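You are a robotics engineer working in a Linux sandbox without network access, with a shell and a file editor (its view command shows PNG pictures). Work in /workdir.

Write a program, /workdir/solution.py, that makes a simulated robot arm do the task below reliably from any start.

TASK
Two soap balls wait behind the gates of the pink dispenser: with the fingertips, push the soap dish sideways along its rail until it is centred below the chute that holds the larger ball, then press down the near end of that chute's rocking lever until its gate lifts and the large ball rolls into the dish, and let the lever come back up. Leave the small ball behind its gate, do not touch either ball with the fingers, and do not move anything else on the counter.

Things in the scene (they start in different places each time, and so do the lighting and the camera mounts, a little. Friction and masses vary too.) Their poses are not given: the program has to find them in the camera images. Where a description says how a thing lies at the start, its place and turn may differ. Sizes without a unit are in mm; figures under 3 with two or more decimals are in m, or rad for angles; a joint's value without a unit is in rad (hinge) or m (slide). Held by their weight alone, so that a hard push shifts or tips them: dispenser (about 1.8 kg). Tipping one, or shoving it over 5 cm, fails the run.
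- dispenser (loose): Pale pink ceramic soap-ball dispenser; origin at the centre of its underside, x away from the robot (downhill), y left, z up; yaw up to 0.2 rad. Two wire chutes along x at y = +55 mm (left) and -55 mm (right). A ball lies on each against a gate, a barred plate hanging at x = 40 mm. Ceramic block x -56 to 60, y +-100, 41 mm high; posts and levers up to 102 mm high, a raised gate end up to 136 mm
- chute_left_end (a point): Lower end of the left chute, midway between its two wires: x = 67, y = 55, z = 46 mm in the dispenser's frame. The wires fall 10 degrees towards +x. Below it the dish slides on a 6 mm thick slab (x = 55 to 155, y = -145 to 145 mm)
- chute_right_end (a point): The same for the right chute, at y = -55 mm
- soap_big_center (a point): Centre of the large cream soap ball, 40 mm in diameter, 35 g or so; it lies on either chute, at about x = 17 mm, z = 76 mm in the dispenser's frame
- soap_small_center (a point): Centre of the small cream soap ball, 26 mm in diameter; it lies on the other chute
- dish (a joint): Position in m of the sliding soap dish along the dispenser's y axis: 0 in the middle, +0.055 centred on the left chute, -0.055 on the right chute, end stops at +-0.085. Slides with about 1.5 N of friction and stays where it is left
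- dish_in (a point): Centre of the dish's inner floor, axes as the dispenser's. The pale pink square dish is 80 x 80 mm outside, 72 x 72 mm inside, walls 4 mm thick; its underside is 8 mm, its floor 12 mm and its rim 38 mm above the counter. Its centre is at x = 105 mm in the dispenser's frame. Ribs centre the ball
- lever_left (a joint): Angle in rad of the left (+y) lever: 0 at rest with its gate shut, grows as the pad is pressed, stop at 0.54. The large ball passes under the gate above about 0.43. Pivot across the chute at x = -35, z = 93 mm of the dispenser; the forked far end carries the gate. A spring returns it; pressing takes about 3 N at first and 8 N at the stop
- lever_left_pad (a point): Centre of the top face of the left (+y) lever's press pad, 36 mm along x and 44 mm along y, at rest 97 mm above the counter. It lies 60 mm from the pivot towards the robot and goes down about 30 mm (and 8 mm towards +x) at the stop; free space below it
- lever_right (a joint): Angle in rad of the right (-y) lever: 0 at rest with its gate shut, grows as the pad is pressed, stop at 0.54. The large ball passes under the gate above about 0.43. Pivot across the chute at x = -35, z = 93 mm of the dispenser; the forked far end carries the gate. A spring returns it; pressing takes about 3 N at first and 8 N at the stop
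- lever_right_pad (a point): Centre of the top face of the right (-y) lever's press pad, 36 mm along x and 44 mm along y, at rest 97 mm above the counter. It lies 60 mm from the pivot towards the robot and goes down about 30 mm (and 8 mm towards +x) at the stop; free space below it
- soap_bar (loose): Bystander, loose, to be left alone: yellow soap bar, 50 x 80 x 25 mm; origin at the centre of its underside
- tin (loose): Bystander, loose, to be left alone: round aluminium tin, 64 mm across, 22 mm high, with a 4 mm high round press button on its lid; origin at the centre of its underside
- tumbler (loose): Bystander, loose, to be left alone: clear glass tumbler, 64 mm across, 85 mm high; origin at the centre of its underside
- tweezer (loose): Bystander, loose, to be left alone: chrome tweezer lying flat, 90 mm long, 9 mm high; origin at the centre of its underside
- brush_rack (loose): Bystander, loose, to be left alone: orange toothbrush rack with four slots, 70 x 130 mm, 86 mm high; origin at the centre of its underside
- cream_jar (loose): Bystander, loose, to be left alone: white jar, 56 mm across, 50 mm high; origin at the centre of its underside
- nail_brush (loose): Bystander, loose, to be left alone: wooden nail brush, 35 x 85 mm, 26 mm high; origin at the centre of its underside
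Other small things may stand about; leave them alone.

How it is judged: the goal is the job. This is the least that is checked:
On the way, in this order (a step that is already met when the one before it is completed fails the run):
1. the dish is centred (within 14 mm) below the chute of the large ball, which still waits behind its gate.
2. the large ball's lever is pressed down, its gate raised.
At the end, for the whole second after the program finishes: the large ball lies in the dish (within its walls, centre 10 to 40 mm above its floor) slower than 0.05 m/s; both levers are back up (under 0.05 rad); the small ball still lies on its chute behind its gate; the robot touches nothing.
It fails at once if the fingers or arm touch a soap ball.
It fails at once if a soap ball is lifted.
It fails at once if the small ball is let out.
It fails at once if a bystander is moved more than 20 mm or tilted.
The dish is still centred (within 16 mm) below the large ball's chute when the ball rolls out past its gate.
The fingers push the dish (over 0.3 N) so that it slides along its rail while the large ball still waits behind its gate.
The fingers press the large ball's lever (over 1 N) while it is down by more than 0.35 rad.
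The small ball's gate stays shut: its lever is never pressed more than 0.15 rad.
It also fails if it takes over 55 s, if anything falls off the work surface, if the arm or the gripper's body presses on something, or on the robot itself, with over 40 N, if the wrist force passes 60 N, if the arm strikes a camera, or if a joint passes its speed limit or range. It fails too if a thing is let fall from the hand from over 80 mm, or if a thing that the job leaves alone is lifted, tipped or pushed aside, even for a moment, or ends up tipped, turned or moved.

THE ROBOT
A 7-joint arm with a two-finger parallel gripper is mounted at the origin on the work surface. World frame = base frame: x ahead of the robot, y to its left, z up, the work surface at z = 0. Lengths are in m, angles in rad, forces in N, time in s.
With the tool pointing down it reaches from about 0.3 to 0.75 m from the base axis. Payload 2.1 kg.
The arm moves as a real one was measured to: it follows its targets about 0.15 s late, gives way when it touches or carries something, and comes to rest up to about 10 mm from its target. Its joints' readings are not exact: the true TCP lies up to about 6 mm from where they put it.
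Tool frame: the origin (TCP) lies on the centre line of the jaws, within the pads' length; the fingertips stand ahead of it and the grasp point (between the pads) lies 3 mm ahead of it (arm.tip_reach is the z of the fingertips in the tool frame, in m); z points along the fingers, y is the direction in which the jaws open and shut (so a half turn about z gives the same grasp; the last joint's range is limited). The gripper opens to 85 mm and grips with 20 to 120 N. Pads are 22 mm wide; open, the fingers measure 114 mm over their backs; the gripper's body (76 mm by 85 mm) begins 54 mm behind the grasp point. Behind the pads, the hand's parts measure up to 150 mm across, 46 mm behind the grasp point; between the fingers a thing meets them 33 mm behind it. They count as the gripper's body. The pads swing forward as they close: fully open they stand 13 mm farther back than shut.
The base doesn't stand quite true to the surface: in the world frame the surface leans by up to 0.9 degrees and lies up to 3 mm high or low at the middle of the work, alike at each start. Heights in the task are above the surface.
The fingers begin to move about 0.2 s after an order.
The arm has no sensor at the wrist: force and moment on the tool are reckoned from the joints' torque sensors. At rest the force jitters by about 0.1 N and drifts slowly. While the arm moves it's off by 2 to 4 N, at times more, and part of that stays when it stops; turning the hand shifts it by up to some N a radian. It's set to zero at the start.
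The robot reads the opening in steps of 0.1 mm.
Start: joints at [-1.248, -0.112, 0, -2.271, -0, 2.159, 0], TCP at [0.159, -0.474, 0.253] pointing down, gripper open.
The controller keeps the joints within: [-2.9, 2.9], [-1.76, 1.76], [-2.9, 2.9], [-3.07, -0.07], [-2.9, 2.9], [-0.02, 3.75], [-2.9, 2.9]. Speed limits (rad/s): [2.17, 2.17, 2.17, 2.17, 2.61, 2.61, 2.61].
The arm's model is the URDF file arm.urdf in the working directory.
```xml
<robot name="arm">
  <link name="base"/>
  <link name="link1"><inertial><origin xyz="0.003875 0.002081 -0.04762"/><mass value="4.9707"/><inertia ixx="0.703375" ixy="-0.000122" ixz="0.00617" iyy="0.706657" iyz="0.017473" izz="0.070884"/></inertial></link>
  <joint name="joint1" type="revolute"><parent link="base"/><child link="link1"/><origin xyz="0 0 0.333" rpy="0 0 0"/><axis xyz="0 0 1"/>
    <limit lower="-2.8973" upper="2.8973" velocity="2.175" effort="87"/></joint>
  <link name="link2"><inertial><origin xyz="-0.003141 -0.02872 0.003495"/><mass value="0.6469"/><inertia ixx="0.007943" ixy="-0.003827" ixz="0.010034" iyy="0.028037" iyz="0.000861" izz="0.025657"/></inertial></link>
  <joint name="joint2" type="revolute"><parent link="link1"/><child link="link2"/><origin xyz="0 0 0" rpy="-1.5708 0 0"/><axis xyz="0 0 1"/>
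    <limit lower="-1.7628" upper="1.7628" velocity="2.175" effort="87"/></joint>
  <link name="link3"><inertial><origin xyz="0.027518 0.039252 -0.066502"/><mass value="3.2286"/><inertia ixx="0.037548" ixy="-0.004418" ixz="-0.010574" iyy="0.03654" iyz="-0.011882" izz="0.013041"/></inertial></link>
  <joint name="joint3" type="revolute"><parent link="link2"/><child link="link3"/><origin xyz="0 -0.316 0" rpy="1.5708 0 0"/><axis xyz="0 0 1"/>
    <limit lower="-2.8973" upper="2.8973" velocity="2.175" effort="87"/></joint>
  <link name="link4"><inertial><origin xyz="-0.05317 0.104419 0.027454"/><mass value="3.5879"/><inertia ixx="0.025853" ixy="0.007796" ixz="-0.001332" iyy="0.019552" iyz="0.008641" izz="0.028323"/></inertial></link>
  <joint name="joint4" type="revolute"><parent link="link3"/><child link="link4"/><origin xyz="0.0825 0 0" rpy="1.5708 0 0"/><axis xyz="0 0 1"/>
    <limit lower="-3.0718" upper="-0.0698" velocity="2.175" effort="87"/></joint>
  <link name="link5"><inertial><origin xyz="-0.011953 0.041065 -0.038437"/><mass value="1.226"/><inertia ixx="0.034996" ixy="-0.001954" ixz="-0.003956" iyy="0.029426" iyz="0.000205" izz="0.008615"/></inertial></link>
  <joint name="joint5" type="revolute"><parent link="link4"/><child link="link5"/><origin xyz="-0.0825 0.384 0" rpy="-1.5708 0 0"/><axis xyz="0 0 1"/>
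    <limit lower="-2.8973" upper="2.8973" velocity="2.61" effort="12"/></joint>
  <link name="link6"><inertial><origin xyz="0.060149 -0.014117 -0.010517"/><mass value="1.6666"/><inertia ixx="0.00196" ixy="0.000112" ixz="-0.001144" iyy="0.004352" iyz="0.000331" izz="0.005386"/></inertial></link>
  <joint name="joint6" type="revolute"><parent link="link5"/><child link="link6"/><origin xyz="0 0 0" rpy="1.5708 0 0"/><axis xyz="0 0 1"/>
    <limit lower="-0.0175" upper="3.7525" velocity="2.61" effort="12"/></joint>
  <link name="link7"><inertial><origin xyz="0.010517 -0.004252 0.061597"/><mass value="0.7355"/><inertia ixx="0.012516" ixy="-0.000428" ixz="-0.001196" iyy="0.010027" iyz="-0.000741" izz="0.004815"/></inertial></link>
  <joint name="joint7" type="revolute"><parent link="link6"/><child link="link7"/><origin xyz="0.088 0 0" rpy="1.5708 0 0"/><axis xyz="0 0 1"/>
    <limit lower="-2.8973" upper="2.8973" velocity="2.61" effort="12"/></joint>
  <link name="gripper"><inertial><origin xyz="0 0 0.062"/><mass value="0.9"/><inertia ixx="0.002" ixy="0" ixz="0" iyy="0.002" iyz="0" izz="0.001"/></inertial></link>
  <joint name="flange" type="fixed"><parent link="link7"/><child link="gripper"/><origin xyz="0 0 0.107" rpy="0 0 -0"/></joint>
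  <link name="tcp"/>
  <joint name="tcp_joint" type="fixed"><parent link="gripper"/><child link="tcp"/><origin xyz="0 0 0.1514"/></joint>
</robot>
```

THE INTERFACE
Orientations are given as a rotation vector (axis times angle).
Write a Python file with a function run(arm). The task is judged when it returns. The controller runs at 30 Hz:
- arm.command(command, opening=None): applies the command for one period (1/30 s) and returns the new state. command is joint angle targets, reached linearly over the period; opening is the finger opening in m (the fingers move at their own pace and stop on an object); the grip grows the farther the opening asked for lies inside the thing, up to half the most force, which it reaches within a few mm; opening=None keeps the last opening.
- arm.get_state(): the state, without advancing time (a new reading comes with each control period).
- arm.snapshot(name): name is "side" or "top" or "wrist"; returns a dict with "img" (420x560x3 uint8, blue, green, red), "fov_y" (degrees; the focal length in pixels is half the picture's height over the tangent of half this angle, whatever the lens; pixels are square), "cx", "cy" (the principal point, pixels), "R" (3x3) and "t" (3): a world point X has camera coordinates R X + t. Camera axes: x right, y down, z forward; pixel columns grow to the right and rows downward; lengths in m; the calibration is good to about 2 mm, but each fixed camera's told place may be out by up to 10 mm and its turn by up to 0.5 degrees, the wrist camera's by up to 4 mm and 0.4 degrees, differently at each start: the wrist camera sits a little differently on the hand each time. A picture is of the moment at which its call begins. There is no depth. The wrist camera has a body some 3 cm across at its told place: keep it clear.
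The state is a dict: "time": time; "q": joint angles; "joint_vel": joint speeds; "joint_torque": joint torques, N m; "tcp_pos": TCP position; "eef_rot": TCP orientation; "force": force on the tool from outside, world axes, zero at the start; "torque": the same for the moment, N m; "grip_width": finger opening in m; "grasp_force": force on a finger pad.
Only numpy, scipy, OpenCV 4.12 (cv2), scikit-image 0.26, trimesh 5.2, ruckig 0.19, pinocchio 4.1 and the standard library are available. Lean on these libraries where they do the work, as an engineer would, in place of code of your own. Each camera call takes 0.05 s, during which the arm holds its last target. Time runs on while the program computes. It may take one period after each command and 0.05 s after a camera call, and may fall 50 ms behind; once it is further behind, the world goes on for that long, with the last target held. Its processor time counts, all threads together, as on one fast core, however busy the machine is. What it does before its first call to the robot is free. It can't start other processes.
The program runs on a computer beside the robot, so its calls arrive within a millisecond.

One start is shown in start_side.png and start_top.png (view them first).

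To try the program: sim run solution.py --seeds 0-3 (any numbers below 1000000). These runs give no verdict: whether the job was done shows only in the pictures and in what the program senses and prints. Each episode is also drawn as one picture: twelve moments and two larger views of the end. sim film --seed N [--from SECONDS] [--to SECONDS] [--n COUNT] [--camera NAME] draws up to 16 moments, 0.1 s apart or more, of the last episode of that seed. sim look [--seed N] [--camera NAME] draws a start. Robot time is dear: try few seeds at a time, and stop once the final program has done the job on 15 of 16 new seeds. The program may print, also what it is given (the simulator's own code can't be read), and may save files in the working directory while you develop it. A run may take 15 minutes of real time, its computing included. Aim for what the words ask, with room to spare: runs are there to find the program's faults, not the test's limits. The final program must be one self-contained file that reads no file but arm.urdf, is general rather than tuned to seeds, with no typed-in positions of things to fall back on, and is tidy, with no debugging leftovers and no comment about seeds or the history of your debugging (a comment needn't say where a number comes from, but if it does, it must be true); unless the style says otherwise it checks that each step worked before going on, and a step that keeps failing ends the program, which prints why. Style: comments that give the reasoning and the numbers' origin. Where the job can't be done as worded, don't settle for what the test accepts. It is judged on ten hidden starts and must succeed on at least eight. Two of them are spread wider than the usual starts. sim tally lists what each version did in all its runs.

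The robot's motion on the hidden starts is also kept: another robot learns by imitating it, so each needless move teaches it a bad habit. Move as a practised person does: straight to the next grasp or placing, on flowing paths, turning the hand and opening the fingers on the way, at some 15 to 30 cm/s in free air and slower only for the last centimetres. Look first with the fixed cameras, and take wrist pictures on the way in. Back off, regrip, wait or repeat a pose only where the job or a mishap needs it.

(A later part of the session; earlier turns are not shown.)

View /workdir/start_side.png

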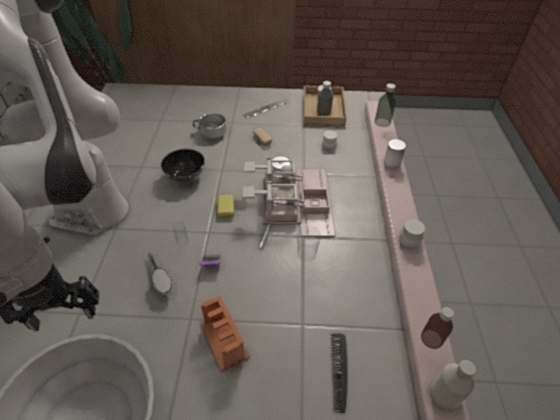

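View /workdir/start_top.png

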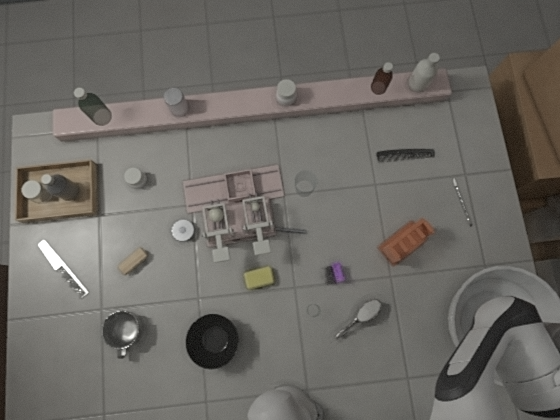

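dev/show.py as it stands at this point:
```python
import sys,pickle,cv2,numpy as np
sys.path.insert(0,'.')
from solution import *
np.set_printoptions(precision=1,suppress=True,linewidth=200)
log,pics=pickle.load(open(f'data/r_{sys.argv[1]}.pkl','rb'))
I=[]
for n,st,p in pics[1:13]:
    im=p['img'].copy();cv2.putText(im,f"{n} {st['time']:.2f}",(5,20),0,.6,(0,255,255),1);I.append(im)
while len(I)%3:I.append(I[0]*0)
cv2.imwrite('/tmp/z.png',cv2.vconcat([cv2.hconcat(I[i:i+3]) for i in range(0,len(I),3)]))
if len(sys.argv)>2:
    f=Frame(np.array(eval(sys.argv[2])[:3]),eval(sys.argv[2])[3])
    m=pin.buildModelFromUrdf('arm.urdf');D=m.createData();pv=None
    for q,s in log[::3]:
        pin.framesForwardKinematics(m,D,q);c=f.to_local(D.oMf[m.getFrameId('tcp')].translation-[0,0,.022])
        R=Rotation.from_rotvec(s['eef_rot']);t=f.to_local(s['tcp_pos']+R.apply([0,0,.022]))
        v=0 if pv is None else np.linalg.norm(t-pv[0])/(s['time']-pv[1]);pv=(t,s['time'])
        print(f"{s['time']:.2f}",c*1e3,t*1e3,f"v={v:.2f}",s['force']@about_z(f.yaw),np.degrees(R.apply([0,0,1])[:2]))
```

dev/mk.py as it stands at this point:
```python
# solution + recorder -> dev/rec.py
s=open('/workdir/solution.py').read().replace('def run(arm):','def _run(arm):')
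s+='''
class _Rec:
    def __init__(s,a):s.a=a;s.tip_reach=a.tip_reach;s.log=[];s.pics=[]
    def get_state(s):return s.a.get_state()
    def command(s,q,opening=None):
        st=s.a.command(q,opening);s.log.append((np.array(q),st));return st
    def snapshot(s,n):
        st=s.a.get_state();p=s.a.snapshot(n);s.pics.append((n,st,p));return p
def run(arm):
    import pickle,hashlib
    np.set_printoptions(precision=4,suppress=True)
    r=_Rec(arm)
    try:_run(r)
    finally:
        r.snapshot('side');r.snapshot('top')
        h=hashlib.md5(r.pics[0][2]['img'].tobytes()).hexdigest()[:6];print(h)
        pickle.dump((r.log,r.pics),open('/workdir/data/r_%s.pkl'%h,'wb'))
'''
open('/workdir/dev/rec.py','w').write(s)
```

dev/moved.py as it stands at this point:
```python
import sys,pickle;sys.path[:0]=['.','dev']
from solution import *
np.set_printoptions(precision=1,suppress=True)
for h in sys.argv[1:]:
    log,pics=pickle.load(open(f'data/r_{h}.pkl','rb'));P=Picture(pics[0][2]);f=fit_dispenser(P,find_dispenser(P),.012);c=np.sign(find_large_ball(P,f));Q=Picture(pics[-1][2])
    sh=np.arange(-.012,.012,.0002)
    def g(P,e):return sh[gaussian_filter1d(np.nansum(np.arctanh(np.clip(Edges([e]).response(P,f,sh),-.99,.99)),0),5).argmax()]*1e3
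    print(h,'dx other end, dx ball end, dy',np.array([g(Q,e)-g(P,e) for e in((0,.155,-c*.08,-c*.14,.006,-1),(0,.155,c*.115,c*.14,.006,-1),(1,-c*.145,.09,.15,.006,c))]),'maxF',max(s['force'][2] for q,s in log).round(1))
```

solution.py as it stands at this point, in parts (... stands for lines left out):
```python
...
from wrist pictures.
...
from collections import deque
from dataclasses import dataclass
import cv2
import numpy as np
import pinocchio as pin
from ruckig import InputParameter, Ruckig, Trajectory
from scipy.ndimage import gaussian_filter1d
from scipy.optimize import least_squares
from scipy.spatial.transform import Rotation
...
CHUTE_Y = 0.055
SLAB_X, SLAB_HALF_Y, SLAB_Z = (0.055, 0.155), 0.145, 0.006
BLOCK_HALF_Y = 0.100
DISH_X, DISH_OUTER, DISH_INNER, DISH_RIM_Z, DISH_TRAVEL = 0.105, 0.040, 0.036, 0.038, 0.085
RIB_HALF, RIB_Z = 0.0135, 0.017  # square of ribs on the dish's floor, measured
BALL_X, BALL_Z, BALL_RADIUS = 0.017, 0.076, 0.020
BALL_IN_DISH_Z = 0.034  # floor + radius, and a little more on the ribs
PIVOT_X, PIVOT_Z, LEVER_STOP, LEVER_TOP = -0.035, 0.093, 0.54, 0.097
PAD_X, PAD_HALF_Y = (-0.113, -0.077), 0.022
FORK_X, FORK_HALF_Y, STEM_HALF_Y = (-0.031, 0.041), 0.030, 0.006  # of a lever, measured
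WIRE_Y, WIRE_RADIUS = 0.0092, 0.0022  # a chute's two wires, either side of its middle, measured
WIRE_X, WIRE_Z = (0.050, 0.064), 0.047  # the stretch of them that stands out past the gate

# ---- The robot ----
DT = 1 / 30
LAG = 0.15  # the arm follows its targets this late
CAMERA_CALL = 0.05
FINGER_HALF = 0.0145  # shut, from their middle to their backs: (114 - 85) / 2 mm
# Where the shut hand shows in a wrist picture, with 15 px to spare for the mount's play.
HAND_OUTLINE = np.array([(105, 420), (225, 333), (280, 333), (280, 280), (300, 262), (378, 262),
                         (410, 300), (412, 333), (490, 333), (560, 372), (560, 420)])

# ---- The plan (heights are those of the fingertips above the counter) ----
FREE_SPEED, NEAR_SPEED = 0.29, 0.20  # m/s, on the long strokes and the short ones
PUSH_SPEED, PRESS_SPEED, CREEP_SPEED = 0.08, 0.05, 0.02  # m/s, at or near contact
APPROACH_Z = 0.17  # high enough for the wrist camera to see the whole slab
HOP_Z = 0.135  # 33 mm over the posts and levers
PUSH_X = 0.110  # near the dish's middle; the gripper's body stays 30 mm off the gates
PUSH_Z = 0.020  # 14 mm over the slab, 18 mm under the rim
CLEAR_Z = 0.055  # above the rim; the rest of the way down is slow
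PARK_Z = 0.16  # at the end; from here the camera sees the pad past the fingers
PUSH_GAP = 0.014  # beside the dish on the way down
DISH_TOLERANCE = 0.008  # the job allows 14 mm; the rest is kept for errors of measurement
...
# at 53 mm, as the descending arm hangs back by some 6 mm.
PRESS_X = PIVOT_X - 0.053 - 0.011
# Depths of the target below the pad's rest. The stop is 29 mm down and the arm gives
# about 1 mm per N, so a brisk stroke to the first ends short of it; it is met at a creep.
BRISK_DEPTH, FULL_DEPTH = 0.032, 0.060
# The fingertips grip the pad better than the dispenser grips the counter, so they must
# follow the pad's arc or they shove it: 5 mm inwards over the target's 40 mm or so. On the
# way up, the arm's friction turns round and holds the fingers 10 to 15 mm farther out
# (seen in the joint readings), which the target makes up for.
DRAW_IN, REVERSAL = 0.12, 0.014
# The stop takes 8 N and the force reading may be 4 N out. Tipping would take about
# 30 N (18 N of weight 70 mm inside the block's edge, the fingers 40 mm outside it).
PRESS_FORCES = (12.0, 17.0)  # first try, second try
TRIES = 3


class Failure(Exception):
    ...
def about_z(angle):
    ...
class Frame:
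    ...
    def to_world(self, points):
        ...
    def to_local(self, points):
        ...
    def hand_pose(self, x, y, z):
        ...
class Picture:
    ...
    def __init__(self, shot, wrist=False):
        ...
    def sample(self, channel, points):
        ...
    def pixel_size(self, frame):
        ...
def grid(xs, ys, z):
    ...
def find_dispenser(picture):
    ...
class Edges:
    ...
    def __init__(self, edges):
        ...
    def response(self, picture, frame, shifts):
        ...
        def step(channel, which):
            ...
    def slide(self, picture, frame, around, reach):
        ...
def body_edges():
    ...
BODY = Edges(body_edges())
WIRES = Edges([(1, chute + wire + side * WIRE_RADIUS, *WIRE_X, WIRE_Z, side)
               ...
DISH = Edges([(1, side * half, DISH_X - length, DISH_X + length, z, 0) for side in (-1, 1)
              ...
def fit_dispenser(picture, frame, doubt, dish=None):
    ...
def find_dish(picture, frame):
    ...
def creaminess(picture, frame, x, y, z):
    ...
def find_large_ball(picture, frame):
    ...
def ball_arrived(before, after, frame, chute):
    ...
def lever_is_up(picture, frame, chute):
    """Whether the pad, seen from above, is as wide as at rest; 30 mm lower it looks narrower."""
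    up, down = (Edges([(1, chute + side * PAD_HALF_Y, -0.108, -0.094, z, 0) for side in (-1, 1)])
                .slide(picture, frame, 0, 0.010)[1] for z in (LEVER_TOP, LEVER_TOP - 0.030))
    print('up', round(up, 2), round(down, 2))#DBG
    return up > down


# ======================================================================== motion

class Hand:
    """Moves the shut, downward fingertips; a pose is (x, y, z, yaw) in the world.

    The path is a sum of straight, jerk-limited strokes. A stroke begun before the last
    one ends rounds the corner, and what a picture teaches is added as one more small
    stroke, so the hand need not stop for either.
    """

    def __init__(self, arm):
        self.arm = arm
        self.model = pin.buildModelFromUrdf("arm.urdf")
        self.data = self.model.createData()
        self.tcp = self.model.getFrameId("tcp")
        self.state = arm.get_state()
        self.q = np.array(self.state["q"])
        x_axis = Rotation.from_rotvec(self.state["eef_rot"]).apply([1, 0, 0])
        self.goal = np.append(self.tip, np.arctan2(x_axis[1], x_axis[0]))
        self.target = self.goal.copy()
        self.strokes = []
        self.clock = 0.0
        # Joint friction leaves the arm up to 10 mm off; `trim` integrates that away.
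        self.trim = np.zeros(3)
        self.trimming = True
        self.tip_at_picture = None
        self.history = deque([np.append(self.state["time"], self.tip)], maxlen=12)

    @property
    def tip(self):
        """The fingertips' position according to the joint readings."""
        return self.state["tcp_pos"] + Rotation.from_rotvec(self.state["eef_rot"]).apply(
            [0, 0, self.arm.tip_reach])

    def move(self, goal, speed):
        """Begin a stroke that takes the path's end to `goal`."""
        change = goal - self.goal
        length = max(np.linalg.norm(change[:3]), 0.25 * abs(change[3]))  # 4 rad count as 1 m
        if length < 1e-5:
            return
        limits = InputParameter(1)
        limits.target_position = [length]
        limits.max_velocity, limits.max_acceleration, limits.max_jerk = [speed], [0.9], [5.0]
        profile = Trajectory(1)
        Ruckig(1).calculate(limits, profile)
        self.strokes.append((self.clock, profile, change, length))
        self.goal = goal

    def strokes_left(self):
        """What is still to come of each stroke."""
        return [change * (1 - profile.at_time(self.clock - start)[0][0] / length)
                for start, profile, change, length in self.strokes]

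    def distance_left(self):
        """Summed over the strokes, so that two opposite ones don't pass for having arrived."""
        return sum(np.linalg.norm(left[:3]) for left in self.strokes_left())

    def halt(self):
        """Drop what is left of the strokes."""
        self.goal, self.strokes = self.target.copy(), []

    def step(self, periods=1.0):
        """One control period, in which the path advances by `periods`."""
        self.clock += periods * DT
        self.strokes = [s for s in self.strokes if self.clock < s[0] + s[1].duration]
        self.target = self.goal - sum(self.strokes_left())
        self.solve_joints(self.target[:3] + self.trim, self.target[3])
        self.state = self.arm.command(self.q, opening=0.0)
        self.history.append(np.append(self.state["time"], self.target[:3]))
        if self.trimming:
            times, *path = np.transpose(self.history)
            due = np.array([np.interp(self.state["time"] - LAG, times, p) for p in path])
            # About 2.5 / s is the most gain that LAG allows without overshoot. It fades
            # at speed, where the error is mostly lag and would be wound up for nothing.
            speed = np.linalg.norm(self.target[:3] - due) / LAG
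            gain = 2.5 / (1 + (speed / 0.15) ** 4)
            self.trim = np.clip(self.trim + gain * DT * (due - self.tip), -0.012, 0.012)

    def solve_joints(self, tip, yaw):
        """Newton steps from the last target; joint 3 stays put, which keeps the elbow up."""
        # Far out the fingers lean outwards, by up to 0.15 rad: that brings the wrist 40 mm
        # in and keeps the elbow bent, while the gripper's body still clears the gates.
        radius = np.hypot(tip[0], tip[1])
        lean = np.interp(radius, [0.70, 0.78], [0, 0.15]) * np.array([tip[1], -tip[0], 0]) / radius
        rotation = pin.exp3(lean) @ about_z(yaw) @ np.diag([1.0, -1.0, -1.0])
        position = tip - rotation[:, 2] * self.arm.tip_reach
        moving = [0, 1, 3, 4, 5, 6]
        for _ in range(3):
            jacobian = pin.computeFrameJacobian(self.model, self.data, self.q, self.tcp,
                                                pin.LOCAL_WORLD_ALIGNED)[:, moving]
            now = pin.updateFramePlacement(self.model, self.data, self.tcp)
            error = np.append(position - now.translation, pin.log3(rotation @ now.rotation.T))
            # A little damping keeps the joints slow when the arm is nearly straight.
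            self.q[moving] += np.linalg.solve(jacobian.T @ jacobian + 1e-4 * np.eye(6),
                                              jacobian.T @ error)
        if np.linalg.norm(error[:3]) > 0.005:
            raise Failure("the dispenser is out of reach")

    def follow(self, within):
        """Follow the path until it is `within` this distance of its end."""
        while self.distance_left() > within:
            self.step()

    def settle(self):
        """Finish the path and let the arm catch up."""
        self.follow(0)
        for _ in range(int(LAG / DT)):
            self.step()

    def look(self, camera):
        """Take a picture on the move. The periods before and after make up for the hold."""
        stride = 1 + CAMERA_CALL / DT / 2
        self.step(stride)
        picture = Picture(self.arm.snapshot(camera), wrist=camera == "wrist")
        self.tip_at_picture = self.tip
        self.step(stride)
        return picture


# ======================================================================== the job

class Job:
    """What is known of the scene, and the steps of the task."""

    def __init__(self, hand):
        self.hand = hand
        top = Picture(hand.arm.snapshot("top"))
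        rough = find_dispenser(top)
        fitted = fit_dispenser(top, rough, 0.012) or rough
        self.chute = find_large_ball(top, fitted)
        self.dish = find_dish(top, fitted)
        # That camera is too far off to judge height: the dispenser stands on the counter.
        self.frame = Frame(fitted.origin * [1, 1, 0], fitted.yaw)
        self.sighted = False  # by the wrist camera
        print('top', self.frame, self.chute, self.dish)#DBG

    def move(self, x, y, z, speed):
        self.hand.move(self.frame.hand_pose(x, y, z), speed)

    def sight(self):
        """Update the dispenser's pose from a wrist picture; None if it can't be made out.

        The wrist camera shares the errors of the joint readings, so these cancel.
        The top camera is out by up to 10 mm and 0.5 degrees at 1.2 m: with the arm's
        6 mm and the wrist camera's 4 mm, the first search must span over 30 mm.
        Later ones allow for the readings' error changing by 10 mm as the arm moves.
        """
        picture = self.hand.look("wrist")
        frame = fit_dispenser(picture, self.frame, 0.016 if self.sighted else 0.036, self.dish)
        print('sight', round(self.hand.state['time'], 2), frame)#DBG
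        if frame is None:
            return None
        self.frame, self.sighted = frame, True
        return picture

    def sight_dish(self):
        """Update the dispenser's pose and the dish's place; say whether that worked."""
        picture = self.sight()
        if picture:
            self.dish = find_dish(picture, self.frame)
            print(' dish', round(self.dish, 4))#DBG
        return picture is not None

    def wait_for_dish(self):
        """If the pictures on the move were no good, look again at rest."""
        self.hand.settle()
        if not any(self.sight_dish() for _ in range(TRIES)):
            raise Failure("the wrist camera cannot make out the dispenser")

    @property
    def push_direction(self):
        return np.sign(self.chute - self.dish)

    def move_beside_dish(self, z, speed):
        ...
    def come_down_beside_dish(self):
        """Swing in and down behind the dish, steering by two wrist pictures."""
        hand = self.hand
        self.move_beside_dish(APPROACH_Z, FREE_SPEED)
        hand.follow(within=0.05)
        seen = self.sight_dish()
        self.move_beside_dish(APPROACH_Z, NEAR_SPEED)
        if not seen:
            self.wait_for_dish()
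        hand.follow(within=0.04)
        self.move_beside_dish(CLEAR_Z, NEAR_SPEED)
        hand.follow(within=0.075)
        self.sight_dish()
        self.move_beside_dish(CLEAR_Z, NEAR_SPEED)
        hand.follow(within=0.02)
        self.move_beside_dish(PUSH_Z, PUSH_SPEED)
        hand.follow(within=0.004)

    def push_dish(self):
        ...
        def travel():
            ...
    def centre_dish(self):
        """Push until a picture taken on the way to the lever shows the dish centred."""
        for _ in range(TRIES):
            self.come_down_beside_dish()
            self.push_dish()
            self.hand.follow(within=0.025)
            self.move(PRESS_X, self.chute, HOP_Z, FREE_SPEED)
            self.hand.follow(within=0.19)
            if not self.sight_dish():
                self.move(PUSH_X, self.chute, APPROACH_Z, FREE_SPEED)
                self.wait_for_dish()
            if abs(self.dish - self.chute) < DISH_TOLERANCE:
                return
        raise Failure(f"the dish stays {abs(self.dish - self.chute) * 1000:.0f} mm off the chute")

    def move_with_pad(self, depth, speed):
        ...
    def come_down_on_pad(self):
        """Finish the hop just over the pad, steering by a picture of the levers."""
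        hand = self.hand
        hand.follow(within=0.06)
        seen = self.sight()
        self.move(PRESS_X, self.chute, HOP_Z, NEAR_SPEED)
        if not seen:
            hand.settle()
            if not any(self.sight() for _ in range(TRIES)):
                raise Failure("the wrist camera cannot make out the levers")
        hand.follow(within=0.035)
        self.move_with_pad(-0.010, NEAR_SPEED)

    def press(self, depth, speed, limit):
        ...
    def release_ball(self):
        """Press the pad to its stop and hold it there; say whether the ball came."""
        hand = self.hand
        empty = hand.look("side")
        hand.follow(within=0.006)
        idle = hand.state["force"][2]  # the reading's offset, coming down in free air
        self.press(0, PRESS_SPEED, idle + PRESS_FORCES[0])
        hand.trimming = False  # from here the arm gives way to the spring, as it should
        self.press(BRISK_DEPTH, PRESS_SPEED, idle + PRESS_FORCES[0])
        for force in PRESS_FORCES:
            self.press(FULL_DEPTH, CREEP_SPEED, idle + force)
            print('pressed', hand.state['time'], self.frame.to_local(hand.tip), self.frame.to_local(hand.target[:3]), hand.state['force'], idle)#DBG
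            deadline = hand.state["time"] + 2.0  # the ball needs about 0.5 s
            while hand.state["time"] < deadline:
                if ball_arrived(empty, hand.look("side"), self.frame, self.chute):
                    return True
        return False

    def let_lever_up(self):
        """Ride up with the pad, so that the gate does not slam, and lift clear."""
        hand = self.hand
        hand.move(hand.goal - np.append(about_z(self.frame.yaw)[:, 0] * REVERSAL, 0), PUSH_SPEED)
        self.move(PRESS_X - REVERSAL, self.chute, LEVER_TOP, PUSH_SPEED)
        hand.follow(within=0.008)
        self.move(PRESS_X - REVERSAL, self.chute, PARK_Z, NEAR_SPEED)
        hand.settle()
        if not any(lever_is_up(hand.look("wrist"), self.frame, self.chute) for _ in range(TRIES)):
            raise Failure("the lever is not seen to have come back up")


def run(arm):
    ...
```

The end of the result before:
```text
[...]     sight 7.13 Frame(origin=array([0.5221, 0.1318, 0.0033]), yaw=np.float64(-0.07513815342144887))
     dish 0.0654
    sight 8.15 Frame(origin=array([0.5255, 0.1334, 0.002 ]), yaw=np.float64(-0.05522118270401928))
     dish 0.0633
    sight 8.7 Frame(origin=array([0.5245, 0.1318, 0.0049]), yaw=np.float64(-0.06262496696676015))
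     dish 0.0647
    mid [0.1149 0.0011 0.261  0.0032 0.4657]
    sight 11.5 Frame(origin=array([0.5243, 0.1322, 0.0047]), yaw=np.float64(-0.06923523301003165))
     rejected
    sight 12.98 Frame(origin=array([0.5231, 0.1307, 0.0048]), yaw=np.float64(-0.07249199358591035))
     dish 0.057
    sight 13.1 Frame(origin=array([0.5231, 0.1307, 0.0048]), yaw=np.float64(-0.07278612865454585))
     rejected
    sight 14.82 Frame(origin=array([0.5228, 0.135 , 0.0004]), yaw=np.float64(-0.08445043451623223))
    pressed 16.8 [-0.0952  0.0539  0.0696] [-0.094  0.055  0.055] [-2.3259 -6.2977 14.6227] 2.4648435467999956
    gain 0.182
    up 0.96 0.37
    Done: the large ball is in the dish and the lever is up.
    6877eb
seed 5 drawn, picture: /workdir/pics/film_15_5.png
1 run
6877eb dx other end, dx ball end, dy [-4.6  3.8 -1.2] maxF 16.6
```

```bash
cd /workdir; python3 dev/show.py 6877eb "[.523,.133,0.002,-.08]" | tail -42
```

View /tmp/z.png

```text
14.13 [-54.6  53.4 147.8] [-16.5  57.2 146. ] v=0.22 [ 0.1 -1.7  0.4] [-0.8 -0.3]
14.23 [-74.5  52.8 144.9] [-39.9  55.1 142.5] v=0.24 [ 1.1 -2.   0.2] [-1.9 -0.7]
14.33 [-90.6  52.4 142.5] [-61.8  53.8 140.2] v=0.22 [ 0.1 -2.6 -0.9] [-2.4 -1. ]
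14.43 [-99.1  52.2 141.5] [-81.3  52.8 138.3] v=0.20 [-0.5 -2.5 -0.9] [-2.4 -1. ]
14.53 [-100.9   52.1  141.6] [-95.5  51.8 137.4] v=0.14 [-1.5 -2.   0.1] [-2.2 -1. ]
14.63 [-100.4   52.3  141.8] [-102.    50.6  138.3] v=0.07 [-0.9 -1.6 -0.5] [-1.9 -0.9]
14.73 [-99.5  52.7 141.6] [-102.7   50.1  139.8] v=0.02 [-0.7 -2.5 -0.2] [-1.6 -0.7]
14.93 [-98.7  53.3 139.7] [-101.7   50.7  140.3] v=0.01 [-1.3 -2.6  0.5] [-1.3 -0.6]
15.03 [-98.1  54.7 132.5] [-101.6   50.8  140.3] v=0.00 [-1.3 -2.5  1. ] [-1.3 -0.6]
15.13 [-97.5  56.8 121.3] [-101.8   50.6  138.6] v=0.02 [-1.7 -2.9  1.9] [-1.2 -0.5]
15.23 [-96.9  58.9 110.6] [-102.3   50.5  131.8] v=0.07 [-2.5 -2.6  2.5] [-1.1 -0.5]
15.33 [-96.2  60.5 104. ] [-102.8   51.4  120.4] v=0.12 [-0.3 -2.6 -0.1] [-1.1 -0.5]
15.43 [-95.3  61.7  98.3] [-102.4   53.5  109. ] v=0.12 [ 0.4 -2.  -0.4] [-1.2 -0.5]
15.53 [-94.5  62.5  94. ] [-101.8   55.1  100.7] v=0.08 [-0.2 -2.8  0.1] [-1.1 -0.5]
15.63 [-94.3  62.5  91.3] [-101.8   55.3   96.4] v=0.04 [-2.2 -3.4  3.1] [-1.2 -0.6]
15.73 [-93.7  62.5  86.6] [-101.7   55.4   95.4] v=0.01 [-2.6 -3.7  4. ] [-1.2 -0.6]
15.83 [-93.1  62.5  81.6] [-101.7   55.4   94.3] v=0.01 [-3.  -3.2  4.8] [-1.3 -0.6]
15.93 [-92.5  62.5  76.6] [-101.5   55.5   90.9] v=0.03 [-3.8 -3.5  5.3] [-1.3 -0.6]
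16.03 [-91.9  62.5  71.7] [-101.    55.8   85.8] v=0.05 [-2.3 -5.   5.8] [-1.3 -0.6]
16.13 [-91.3  62.4  66.7] [-100.    55.9   80.7] v=0.05 [-2.1 -5.5  6.2] [-1.2 -0.5]
16.23 [-90.8  62.4  62.3] [-98.7  56.   76.3] v=0.05 [-0.9 -5.4  6.3] [-1.  -0.5]
16.33 [-90.6  62.4  60.4] [-97.4  56.1  72.6] v=0.04 [ 0.1 -6.3  7.3] [-0.9 -0.4]
16.43 [-90.4  62.4  58.5] [-96.3  56.2  70. ] v=0.03 [ 0.2 -6.5  7.5] [-0.8 -0.3]
16.53 [-90.1  62.4  56.5] [-95.7  56.2  68.7] v=0.02 [ 0.5 -7.   8.6] [-0.7 -0.3]
16.63 [-89.9  62.4  54.5] [-95.4  56.3  68.1] v=0.01 [-1.8 -6.6 12.8] [-0.7 -0.3]
16.73 [-89.6  62.4  52.5] [-95.3  56.3  68.1] v=0.00 [-1.5 -6.1 13. ] [-0.7 -0.3]
16.83 [-89.5  62.4  51.2] [-95.3  56.3  67.9] v=0.00 [-2.2 -6.6 15.5] [-0.7 -0.3]
16.98 [-89.8  62.4  51.4] [-95.3  56.3  67.9] v=0.00 [-2.5 -6.8 16.5] [-0.7 -0.3]
17.08 [-93.5  62.5  54.9] [-95.3  56.3  67.9] v=0.00 [-2.6 -6.9 16.6] [-0.7 -0.3]
17.18 [-100.4   62.5   62.3] [-95.3  56.3  67.9] v=0.00 [-2.6 -6.9 16.6] [-0.7 -0.3]
17.28 [-105.3   62.5   70.3] [-95.5  56.8  68.3] v=0.01 [ 1.6 -6.8  9.4] [-0.7 -0.3]
17.38 [-106.7   62.5   78.2] [-96.2  57.8  70. ] v=0.02 [ 1.2 -6.8  7.4] [-0.5 -0.2]
17.48 [-107.7   62.5   86.1] [-97.5  59.6  74.5] v=0.05 [-0.7 -6.3  4.3] [-0.1 -0.1]
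17.58 [-108.4   62.5   92.8] [-99.   61.1  81. ] v=0.07 [-0.6 -5.5  3.3] [0.2 0.1]
17.68 [-108.5   62.5   99.8] [-100.3   61.3   88.4] v=0.08 [-0.9 -4.9  2.2] [0.4 0.2]
17.78 [-108.5   62.5  113.1] [-100.8   61.1   95.3] v=0.07 [ 0.1 -5.1  0.9] [0.5 0.2]
17.88 [-108.5   62.5  129.9] [-101.    61.3  103. ] v=0.08 [ 0.4 -3.5 -2.6] [0.6 0.3]
17.98 [-108.5   62.5  145.1] [-101.7   62.6  114.4] v=0.12 [ 0.8 -1.6 -3. ] [0.6 0.3]
18.08 [-108.5   62.5  153.9] [-101.2   63.9  130.9] v=0.17 [ 0.1 -4.2 -1.6] [0.7 0.3]
18.18 [-108.5   62.5  156.1] [-101.3   63.8  146.6] v=0.16 [-1.1 -2.4  1. ] [0.8 0.4]
18.28 [-108.5   62.5  156.2] [-103.    62.9  155. ] v=0.09 [-1.2 -2.9  1.1] [0.8 0.4]
18.38 [-108.5   62.5  156.2] [-104.    62.3  156.2] v=0.02 [-0.3 -2.   0. ] [0.7 0.3]
```

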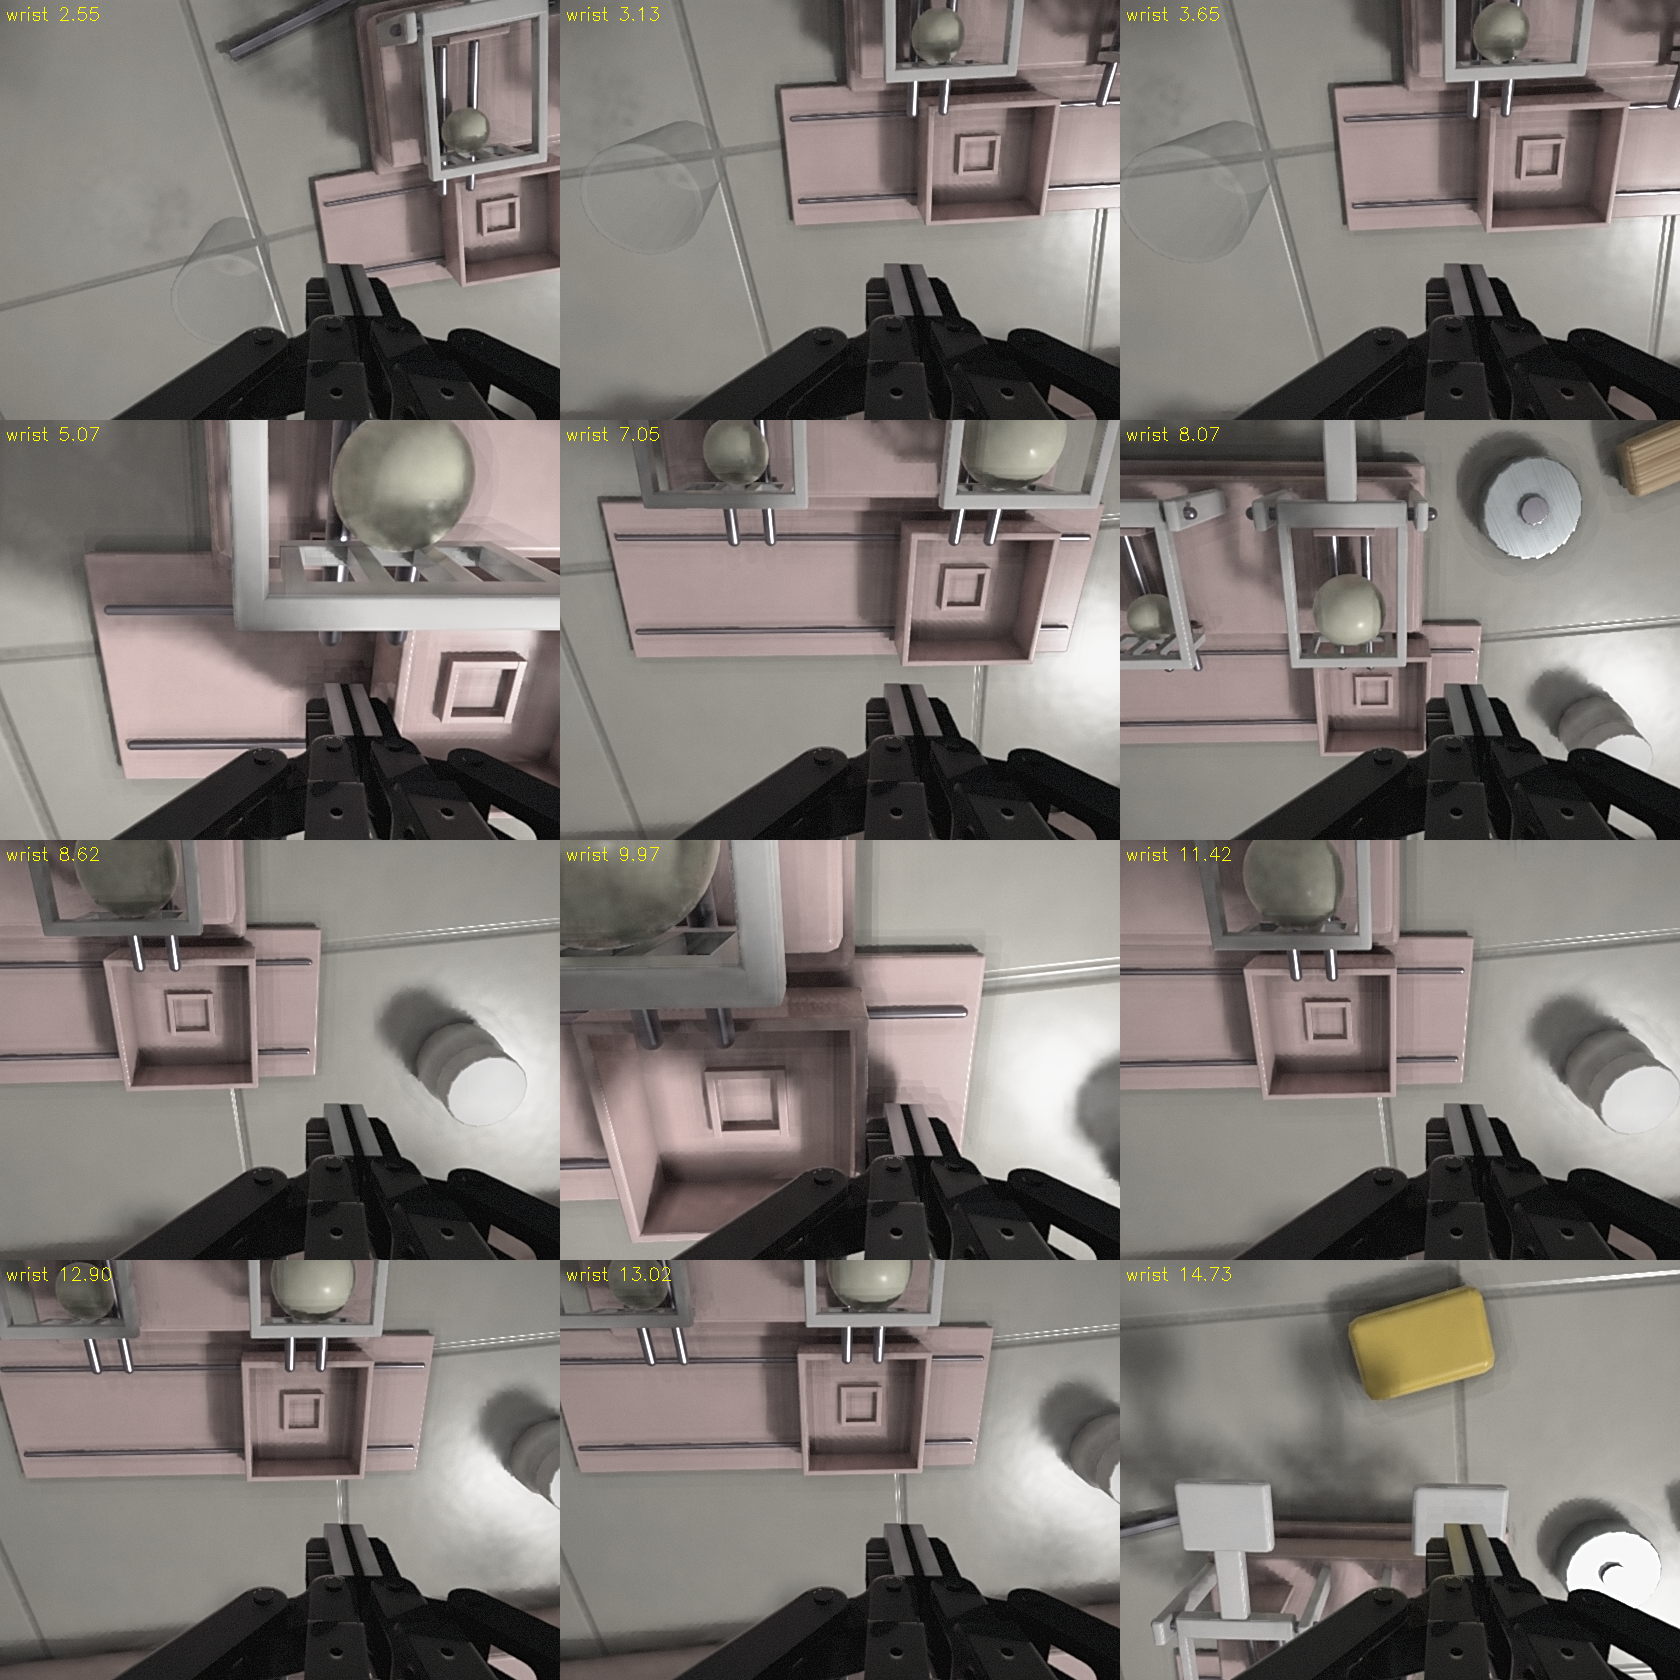

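```bash
cd /workdir; python3 - <<'E'
s=open('solution.py').read()
def rep(a,b):
    global s
    assert s.count(a)==1,(a,s.count(a));s=s.replace(a,b)
def between(a,b,new):
    global s
    i=s.index(a);j=s.index(b,i) if b else len(s);s=s[:i]+new+s[j:]
between("# Where the shut hand shows","\n# ---- The plan",'''# Where the shut hand shows in wrist pictures (pixels), with room for the mount's play.
HAND_OUTLINE = np.array([(95, 420), (225, 320), (283, 320), (283, 272), (303, 252), (378, 252),
                         (412, 290), (414, 320), (490, 320), (560, 355), (560, 420)])
''')
rep("        self.trimming = True\n","        self.idle_force = None  # set while on the pad: the force reading just before\n")
between("        if self.trimming:","    def solve_joints",'''        if self.idle_force is None:
            times, *path = np.transpose(self.history)
            due = np.array([np.interp(self.state["time"] - LAG, times, p) for p in path])
            # About 2.5 / s is the most gain that LAG allows without overshoot. It fades
            # at speed, where the error is mostly lag and would be wound up for nothing.
            speed = np.linalg.norm(self.target[:3] - due) / LAG
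            gain = 2.5 / (1 + (speed / 0.15) ** 4)
            self.trim = np.clip(self.trim + gain * DT * (due - self.tip), -0.012, 0.012)
        else:
            # Give way to level forces, at that same gain for an arm of about 1 N per mm.
            level = (self.state["force"] - self.idle_force)[:2]
            self.trim[:2] = np.clip(self.trim[:2] + 0.0025 * DT * level, -0.020, 0.020)

''')
between("    def sight(self):","    @property\n    def push_direction",'''    def sight(self, doubt):
        """Update the dispenser's pose from a wrist picture; None if it can't be made out.

        The wrist camera shares the errors of the joint readings, so these cancel.
        """
        picture = self.hand.look("wrist")
        frame = fit_dispenser(picture, self.frame, doubt, self.dish)
        print('sight', round(self.hand.state['time'], 2), frame)#DBG
        if frame is None:
            return None
        self.frame = frame
        return picture

    def sight_at_rest(self):
        """For when a picture on the move was no good: stop and look again."""
        self.hand.settle()
        for _ in range(TRIES):
            picture = self.sight(WIDE_DOUBT)
            if picture:
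                return picture
        raise Failure("the wrist camera cannot make out the dispenser")

''')
rep("        self.sighted = False  # by the wrist camera\n","")
between("        hand.follow(within=0.05)\n        seen","        hand.follow(within=0.02)\n        self.move_beside_dish(PUSH_Z",'''        hand.follow(within=0.045)
        glimpse = self.sight(WIDE_DOUBT)  # may show too little, if the hand comes from the side
        self.move_beside_dish(APPROACH_Z, NEAR_SPEED)
        hand.follow(within=0.04)
        self.move_beside_dish(CLEAR_Z, NEAR_SPEED)
        hand.follow(within=0.08)
        picture = self.sight(DOUBT if glimpse else WIDE_DOUBT)
        if not picture:
            self.move(PUSH_X, self.dish, APPROACH_Z, NEAR_SPEED)
            picture = self.sight_at_rest()
        self.dish = find_dish(picture, self.frame)
        print(' dish', round(self.dish, 4))#DBG
        self.move_beside_dish(CLEAR_Z, NEAR_SPEED)
''')
between("            if not self.sight_dish():","            if abs(self.dish",'''            picture = self.sight(DOUBT)
            if not picture:
                self.move(PUSH_X, self.chute, APPROACH_Z, FREE_SPEED)
                picture = self.sight_at_rest()
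            self.dish = find_dish(picture, self.frame)
            print(' dish', round(self.dish, 4))#DBG
''')
between("        hand.follow(within=0.06)\n","        hand.follow(within=0.035)",'''        self.move(PRESS_X, self.chute, HOP_Z, FREE_SPEED)
        hand.follow(within=0.06)
        if not self.sight(DOUBT):
            self.sight_at_rest()
        self.move(PRESS_X, self.chute, HOP_Z, NEAR_SPEED)
''')
between("        idle = hand.state","        for force in PRESS_FORCES",'''        idle = hand.state["force"]  # the reading's offset, coming down in free air
        self.press(0, PRESS_SPEED, idle[2] + PRESS_FORCES[0])
        hand.idle_force = idle
        self.press(BRISK_DEPTH, PRESS_SPEED, idle[2] + PRESS_FORCES[0])
''')
rep("CREEP_SPEED, idle + force)","CREEP_SPEED, idle[2] + force)")
rep("DRAW_IN, REVERSAL = 0.12, 0.014","DRAW_IN, REVERSAL = 0.12, 0.010")
rep("holds the fingers 10 to 15 mm farther out","holds the fingers about 10 mm farther out")
rep("TRIES = 3\n",'''# How far a wrist picture is searched. The top camera may be out by 10 mm and 0.5 degrees
# at 1.2 m, the arm by 6 mm and the wrist camera by 4 mm: over 30 mm in all. Between two
# wrist pictures the dispenser was seen to shift by up to 9 mm, as the arm's error changes.
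WIDE_DOUBT, DOUBT = 0.036, 0.016
TRIES = 3
''')
rep('''        hand.follow(within=0.008)
        self.move(PRESS_X - REVERSAL, self.chute, PARK_Z, NEAR_SPEED)
''','''        hand.follow(within=0.008)
        self.move(PRESS_X - REVERSAL, self.chute, PARK_Z, NEAR_SPEED)
        hand.follow(within=0.03)
        hand.idle_force = None
''')
open('solution.py','w').write(s)
E
python3 dev/mk.py; sim run dev/rec.py --seeds 5,114,157,1 | tee /tmp/o.txt;python3 dev/moved.py $(grep -E '^    [0-9a-f]{6}$' /tmp/o.txt)
```

```text
seed 5: ran (11.82 s)
  peaks (forces smoothed over 0.04 s; joint_speed as a share of its limit): {'wrist_N': 15.39, 'joint_speed': 0.4}
  printed:
    top Frame(origin=array([0.5204, 0.1297, 0.    ]), yaw=np.float64(-0.10132254544104771)) 0.055 -0.014399999999999344
    sight 2.67 Frame(origin=array([ 0.5212,  0.1313, -0.0014]), yaw=np.float64(-0.09573200365224586))
    sight 3.18 Frame(origin=array([0.5195, 0.129 , 0.002 ]), yaw=np.float64(-0.06885869898821574))
     dish -0.0123
    mid [-0.0524  0.0046  0.4832  0.0018  0.3692]
    sight 6.22 Frame(origin=array([0.5209, 0.1302, 0.0035]), yaw=np.float64(-0.06729858257883792))
     dish 0.0577
    sight 6.67 Frame(origin=array([0.5219, 0.1334, 0.002 ]), yaw=np.float64(-0.07427862941380019))
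    pressed 8.6833 [-0.0966  0.0525  0.0666] [-0.0938  0.055   0.0537] [-2.5228 -2.9452 15.6162] [-1.3431 -1.795  -0.1487]
    gain 0.178
    up 0.57 0.39
    Done: the large ball is in the dish and the lever is up.
    6877eb
seed 114: ran (11.35 s)
  peaks (forces smoothed over 0.04 s; joint_speed as a share of its limit): {'wrist_N': 15.1, 'joint_speed': 0.52}
  printed:
    top Frame(origin=array([ 0.5271, -0.1764,  0.    ]), yaw=np.float64(0.06279348550117621)) 0.055 -0.02419999999999943
    sight 2.13 Frame(origin=array([ 0.5394, -0.1706, -0.0037]), yaw=np.float64(0.062080623261682455))
    sight 2.65 Frame(origin=array([ 0.5385, -0.1714, -0.0021]), yaw=np.float64(0.08191231096958958))
     dish -0.0235
    mid [-0.0655  0.0046  0.4822  0.0004  0.3623]
    sight 5.82 Frame(origin=array([ 0.5399, -0.1725, -0.0012]), yaw=np.float64(0.10250253934141558))
     dish 0.0577
    sight 6.3 Frame(origin=array([ 0.5405, -0.1684, -0.0023]), yaw=np.float64(0.09599932078413378))
    pressed 8.25 [-0.0978  0.0562  0.0676] [-0.094  0.055  0.055] [-5.4132  3.8108 13.259 ] [-3.1657  2.5157  0.4842]
    gain 0.173
    up 0.57 0.54
    Done: the large ball is in the dish and the lever is up.
    a57310
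seed 157: ran (11.48 s)
  peaks (forces smoothed over 0.04 s; joint_speed as a share of its limit): {'wrist_N': 14.19, 'joint_speed': 0.55}
  printed:
    top Frame(origin=array([ 0.5788, -0.0591,  0.    ]), yaw=np.float64(-0.12810320633197303)) -0.055 -0.024899999999999436
    sight 2.7 Frame(origin=array([ 0.5884, -0.0551,  0.0022]), yaw=np.float64(-0.10699478730025803))
    sight 3.22 Frame(origin=array([ 0.5886, -0.0556,  0.0034]), yaw=np.float64(-0.10736247070307321))
     dish -0.0214
    mid [0.0201 0.0011 0.6872 0.0004 0.5274]
    sight 5.98 Frame(origin=array([ 0.5892, -0.0574,  0.0026]), yaw=np.float64(-0.1298218616973153))
     dish -0.0522
    sight 6.43 Frame(origin=array([ 0.5892, -0.0555, -0.0026]), yaw=np.float64(-0.13777698209021483))
    pressed 8.3833 [-0.0979 -0.0547  0.0686] [-0.094 -0.055  0.055] [-1.8245  4.5607 14.4934] [-0.0954  3.5453  1.5681]
    gain 0.18
    up 0.55 0.41
    Done: the large ball is in the dish and the lever is up.
    24bbee
seed 1: ran (12.08 s)
  peaks (forces smoothed over 0.04 s; joint_speed as a share of its limit): {'wrist_N': 16.16, 'joint_speed': 0.45}
  printed:
    top Frame(origin=array([0.4868, 0.1799, 0.    ]), yaw=np.float64(0.18447972519023664)) 0.055 0.001000000000000792
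    sight 2.9 Frame(origin=array([0.4989, 0.1649, 0.0026]), yaw=np.float64(0.18922601561841898))
    sight 3.42 Frame(origin=array([0.4994, 0.1639, 0.0046]), yaw=np.float64(0.1976083727703322))
     dish 0.0024
    mid [-0.0393  0.0032  0.4649 -0.0024  0.3221]
    sight 6.45 Frame(origin=array([0.5005, 0.1643, 0.0062]), yaw=np.float64(0.20342425107994663))
     dish 0.0542
    sight 6.93 Frame(origin=array([0.5006, 0.1681, 0.0041]), yaw=np.float64(0.1954782019272155))
    pressed 8.95 [-0.0969  0.0547  0.0665] [-0.0938  0.055   0.0537] [-2.9472  4.337  16.637 ] [0.6303 5.606  1.0433]
    gain 0.173
    up 0.57 0.5
    Done: the large ball is in the dish and the lever is up.
    6e3175
seed 1 drawn, picture: /workdir/pics/film_19_1.png
seed 5 drawn, picture: /workdir/pics/film_19_5.png
seed 114 drawn, picture: /workdir/pics/film_19_114.png
seed 157 drawn, picture: /workdir/pics/film_19_157.png
4 run
6877eb dx other end, dx ball end, dy [ 0.8 -0.4  0.6] maxF 16.3
a57310 dx other end, dx ball end, dy [0.6 0.2 0.4] maxF 13.3
24bbee dx other end, dx ball end, dy [ 3.4 -1.6 -4.2] maxF 14.8
6e3175 dx other end, dx ball end, dy [0.  0.4 0. ] maxF 17.3
```

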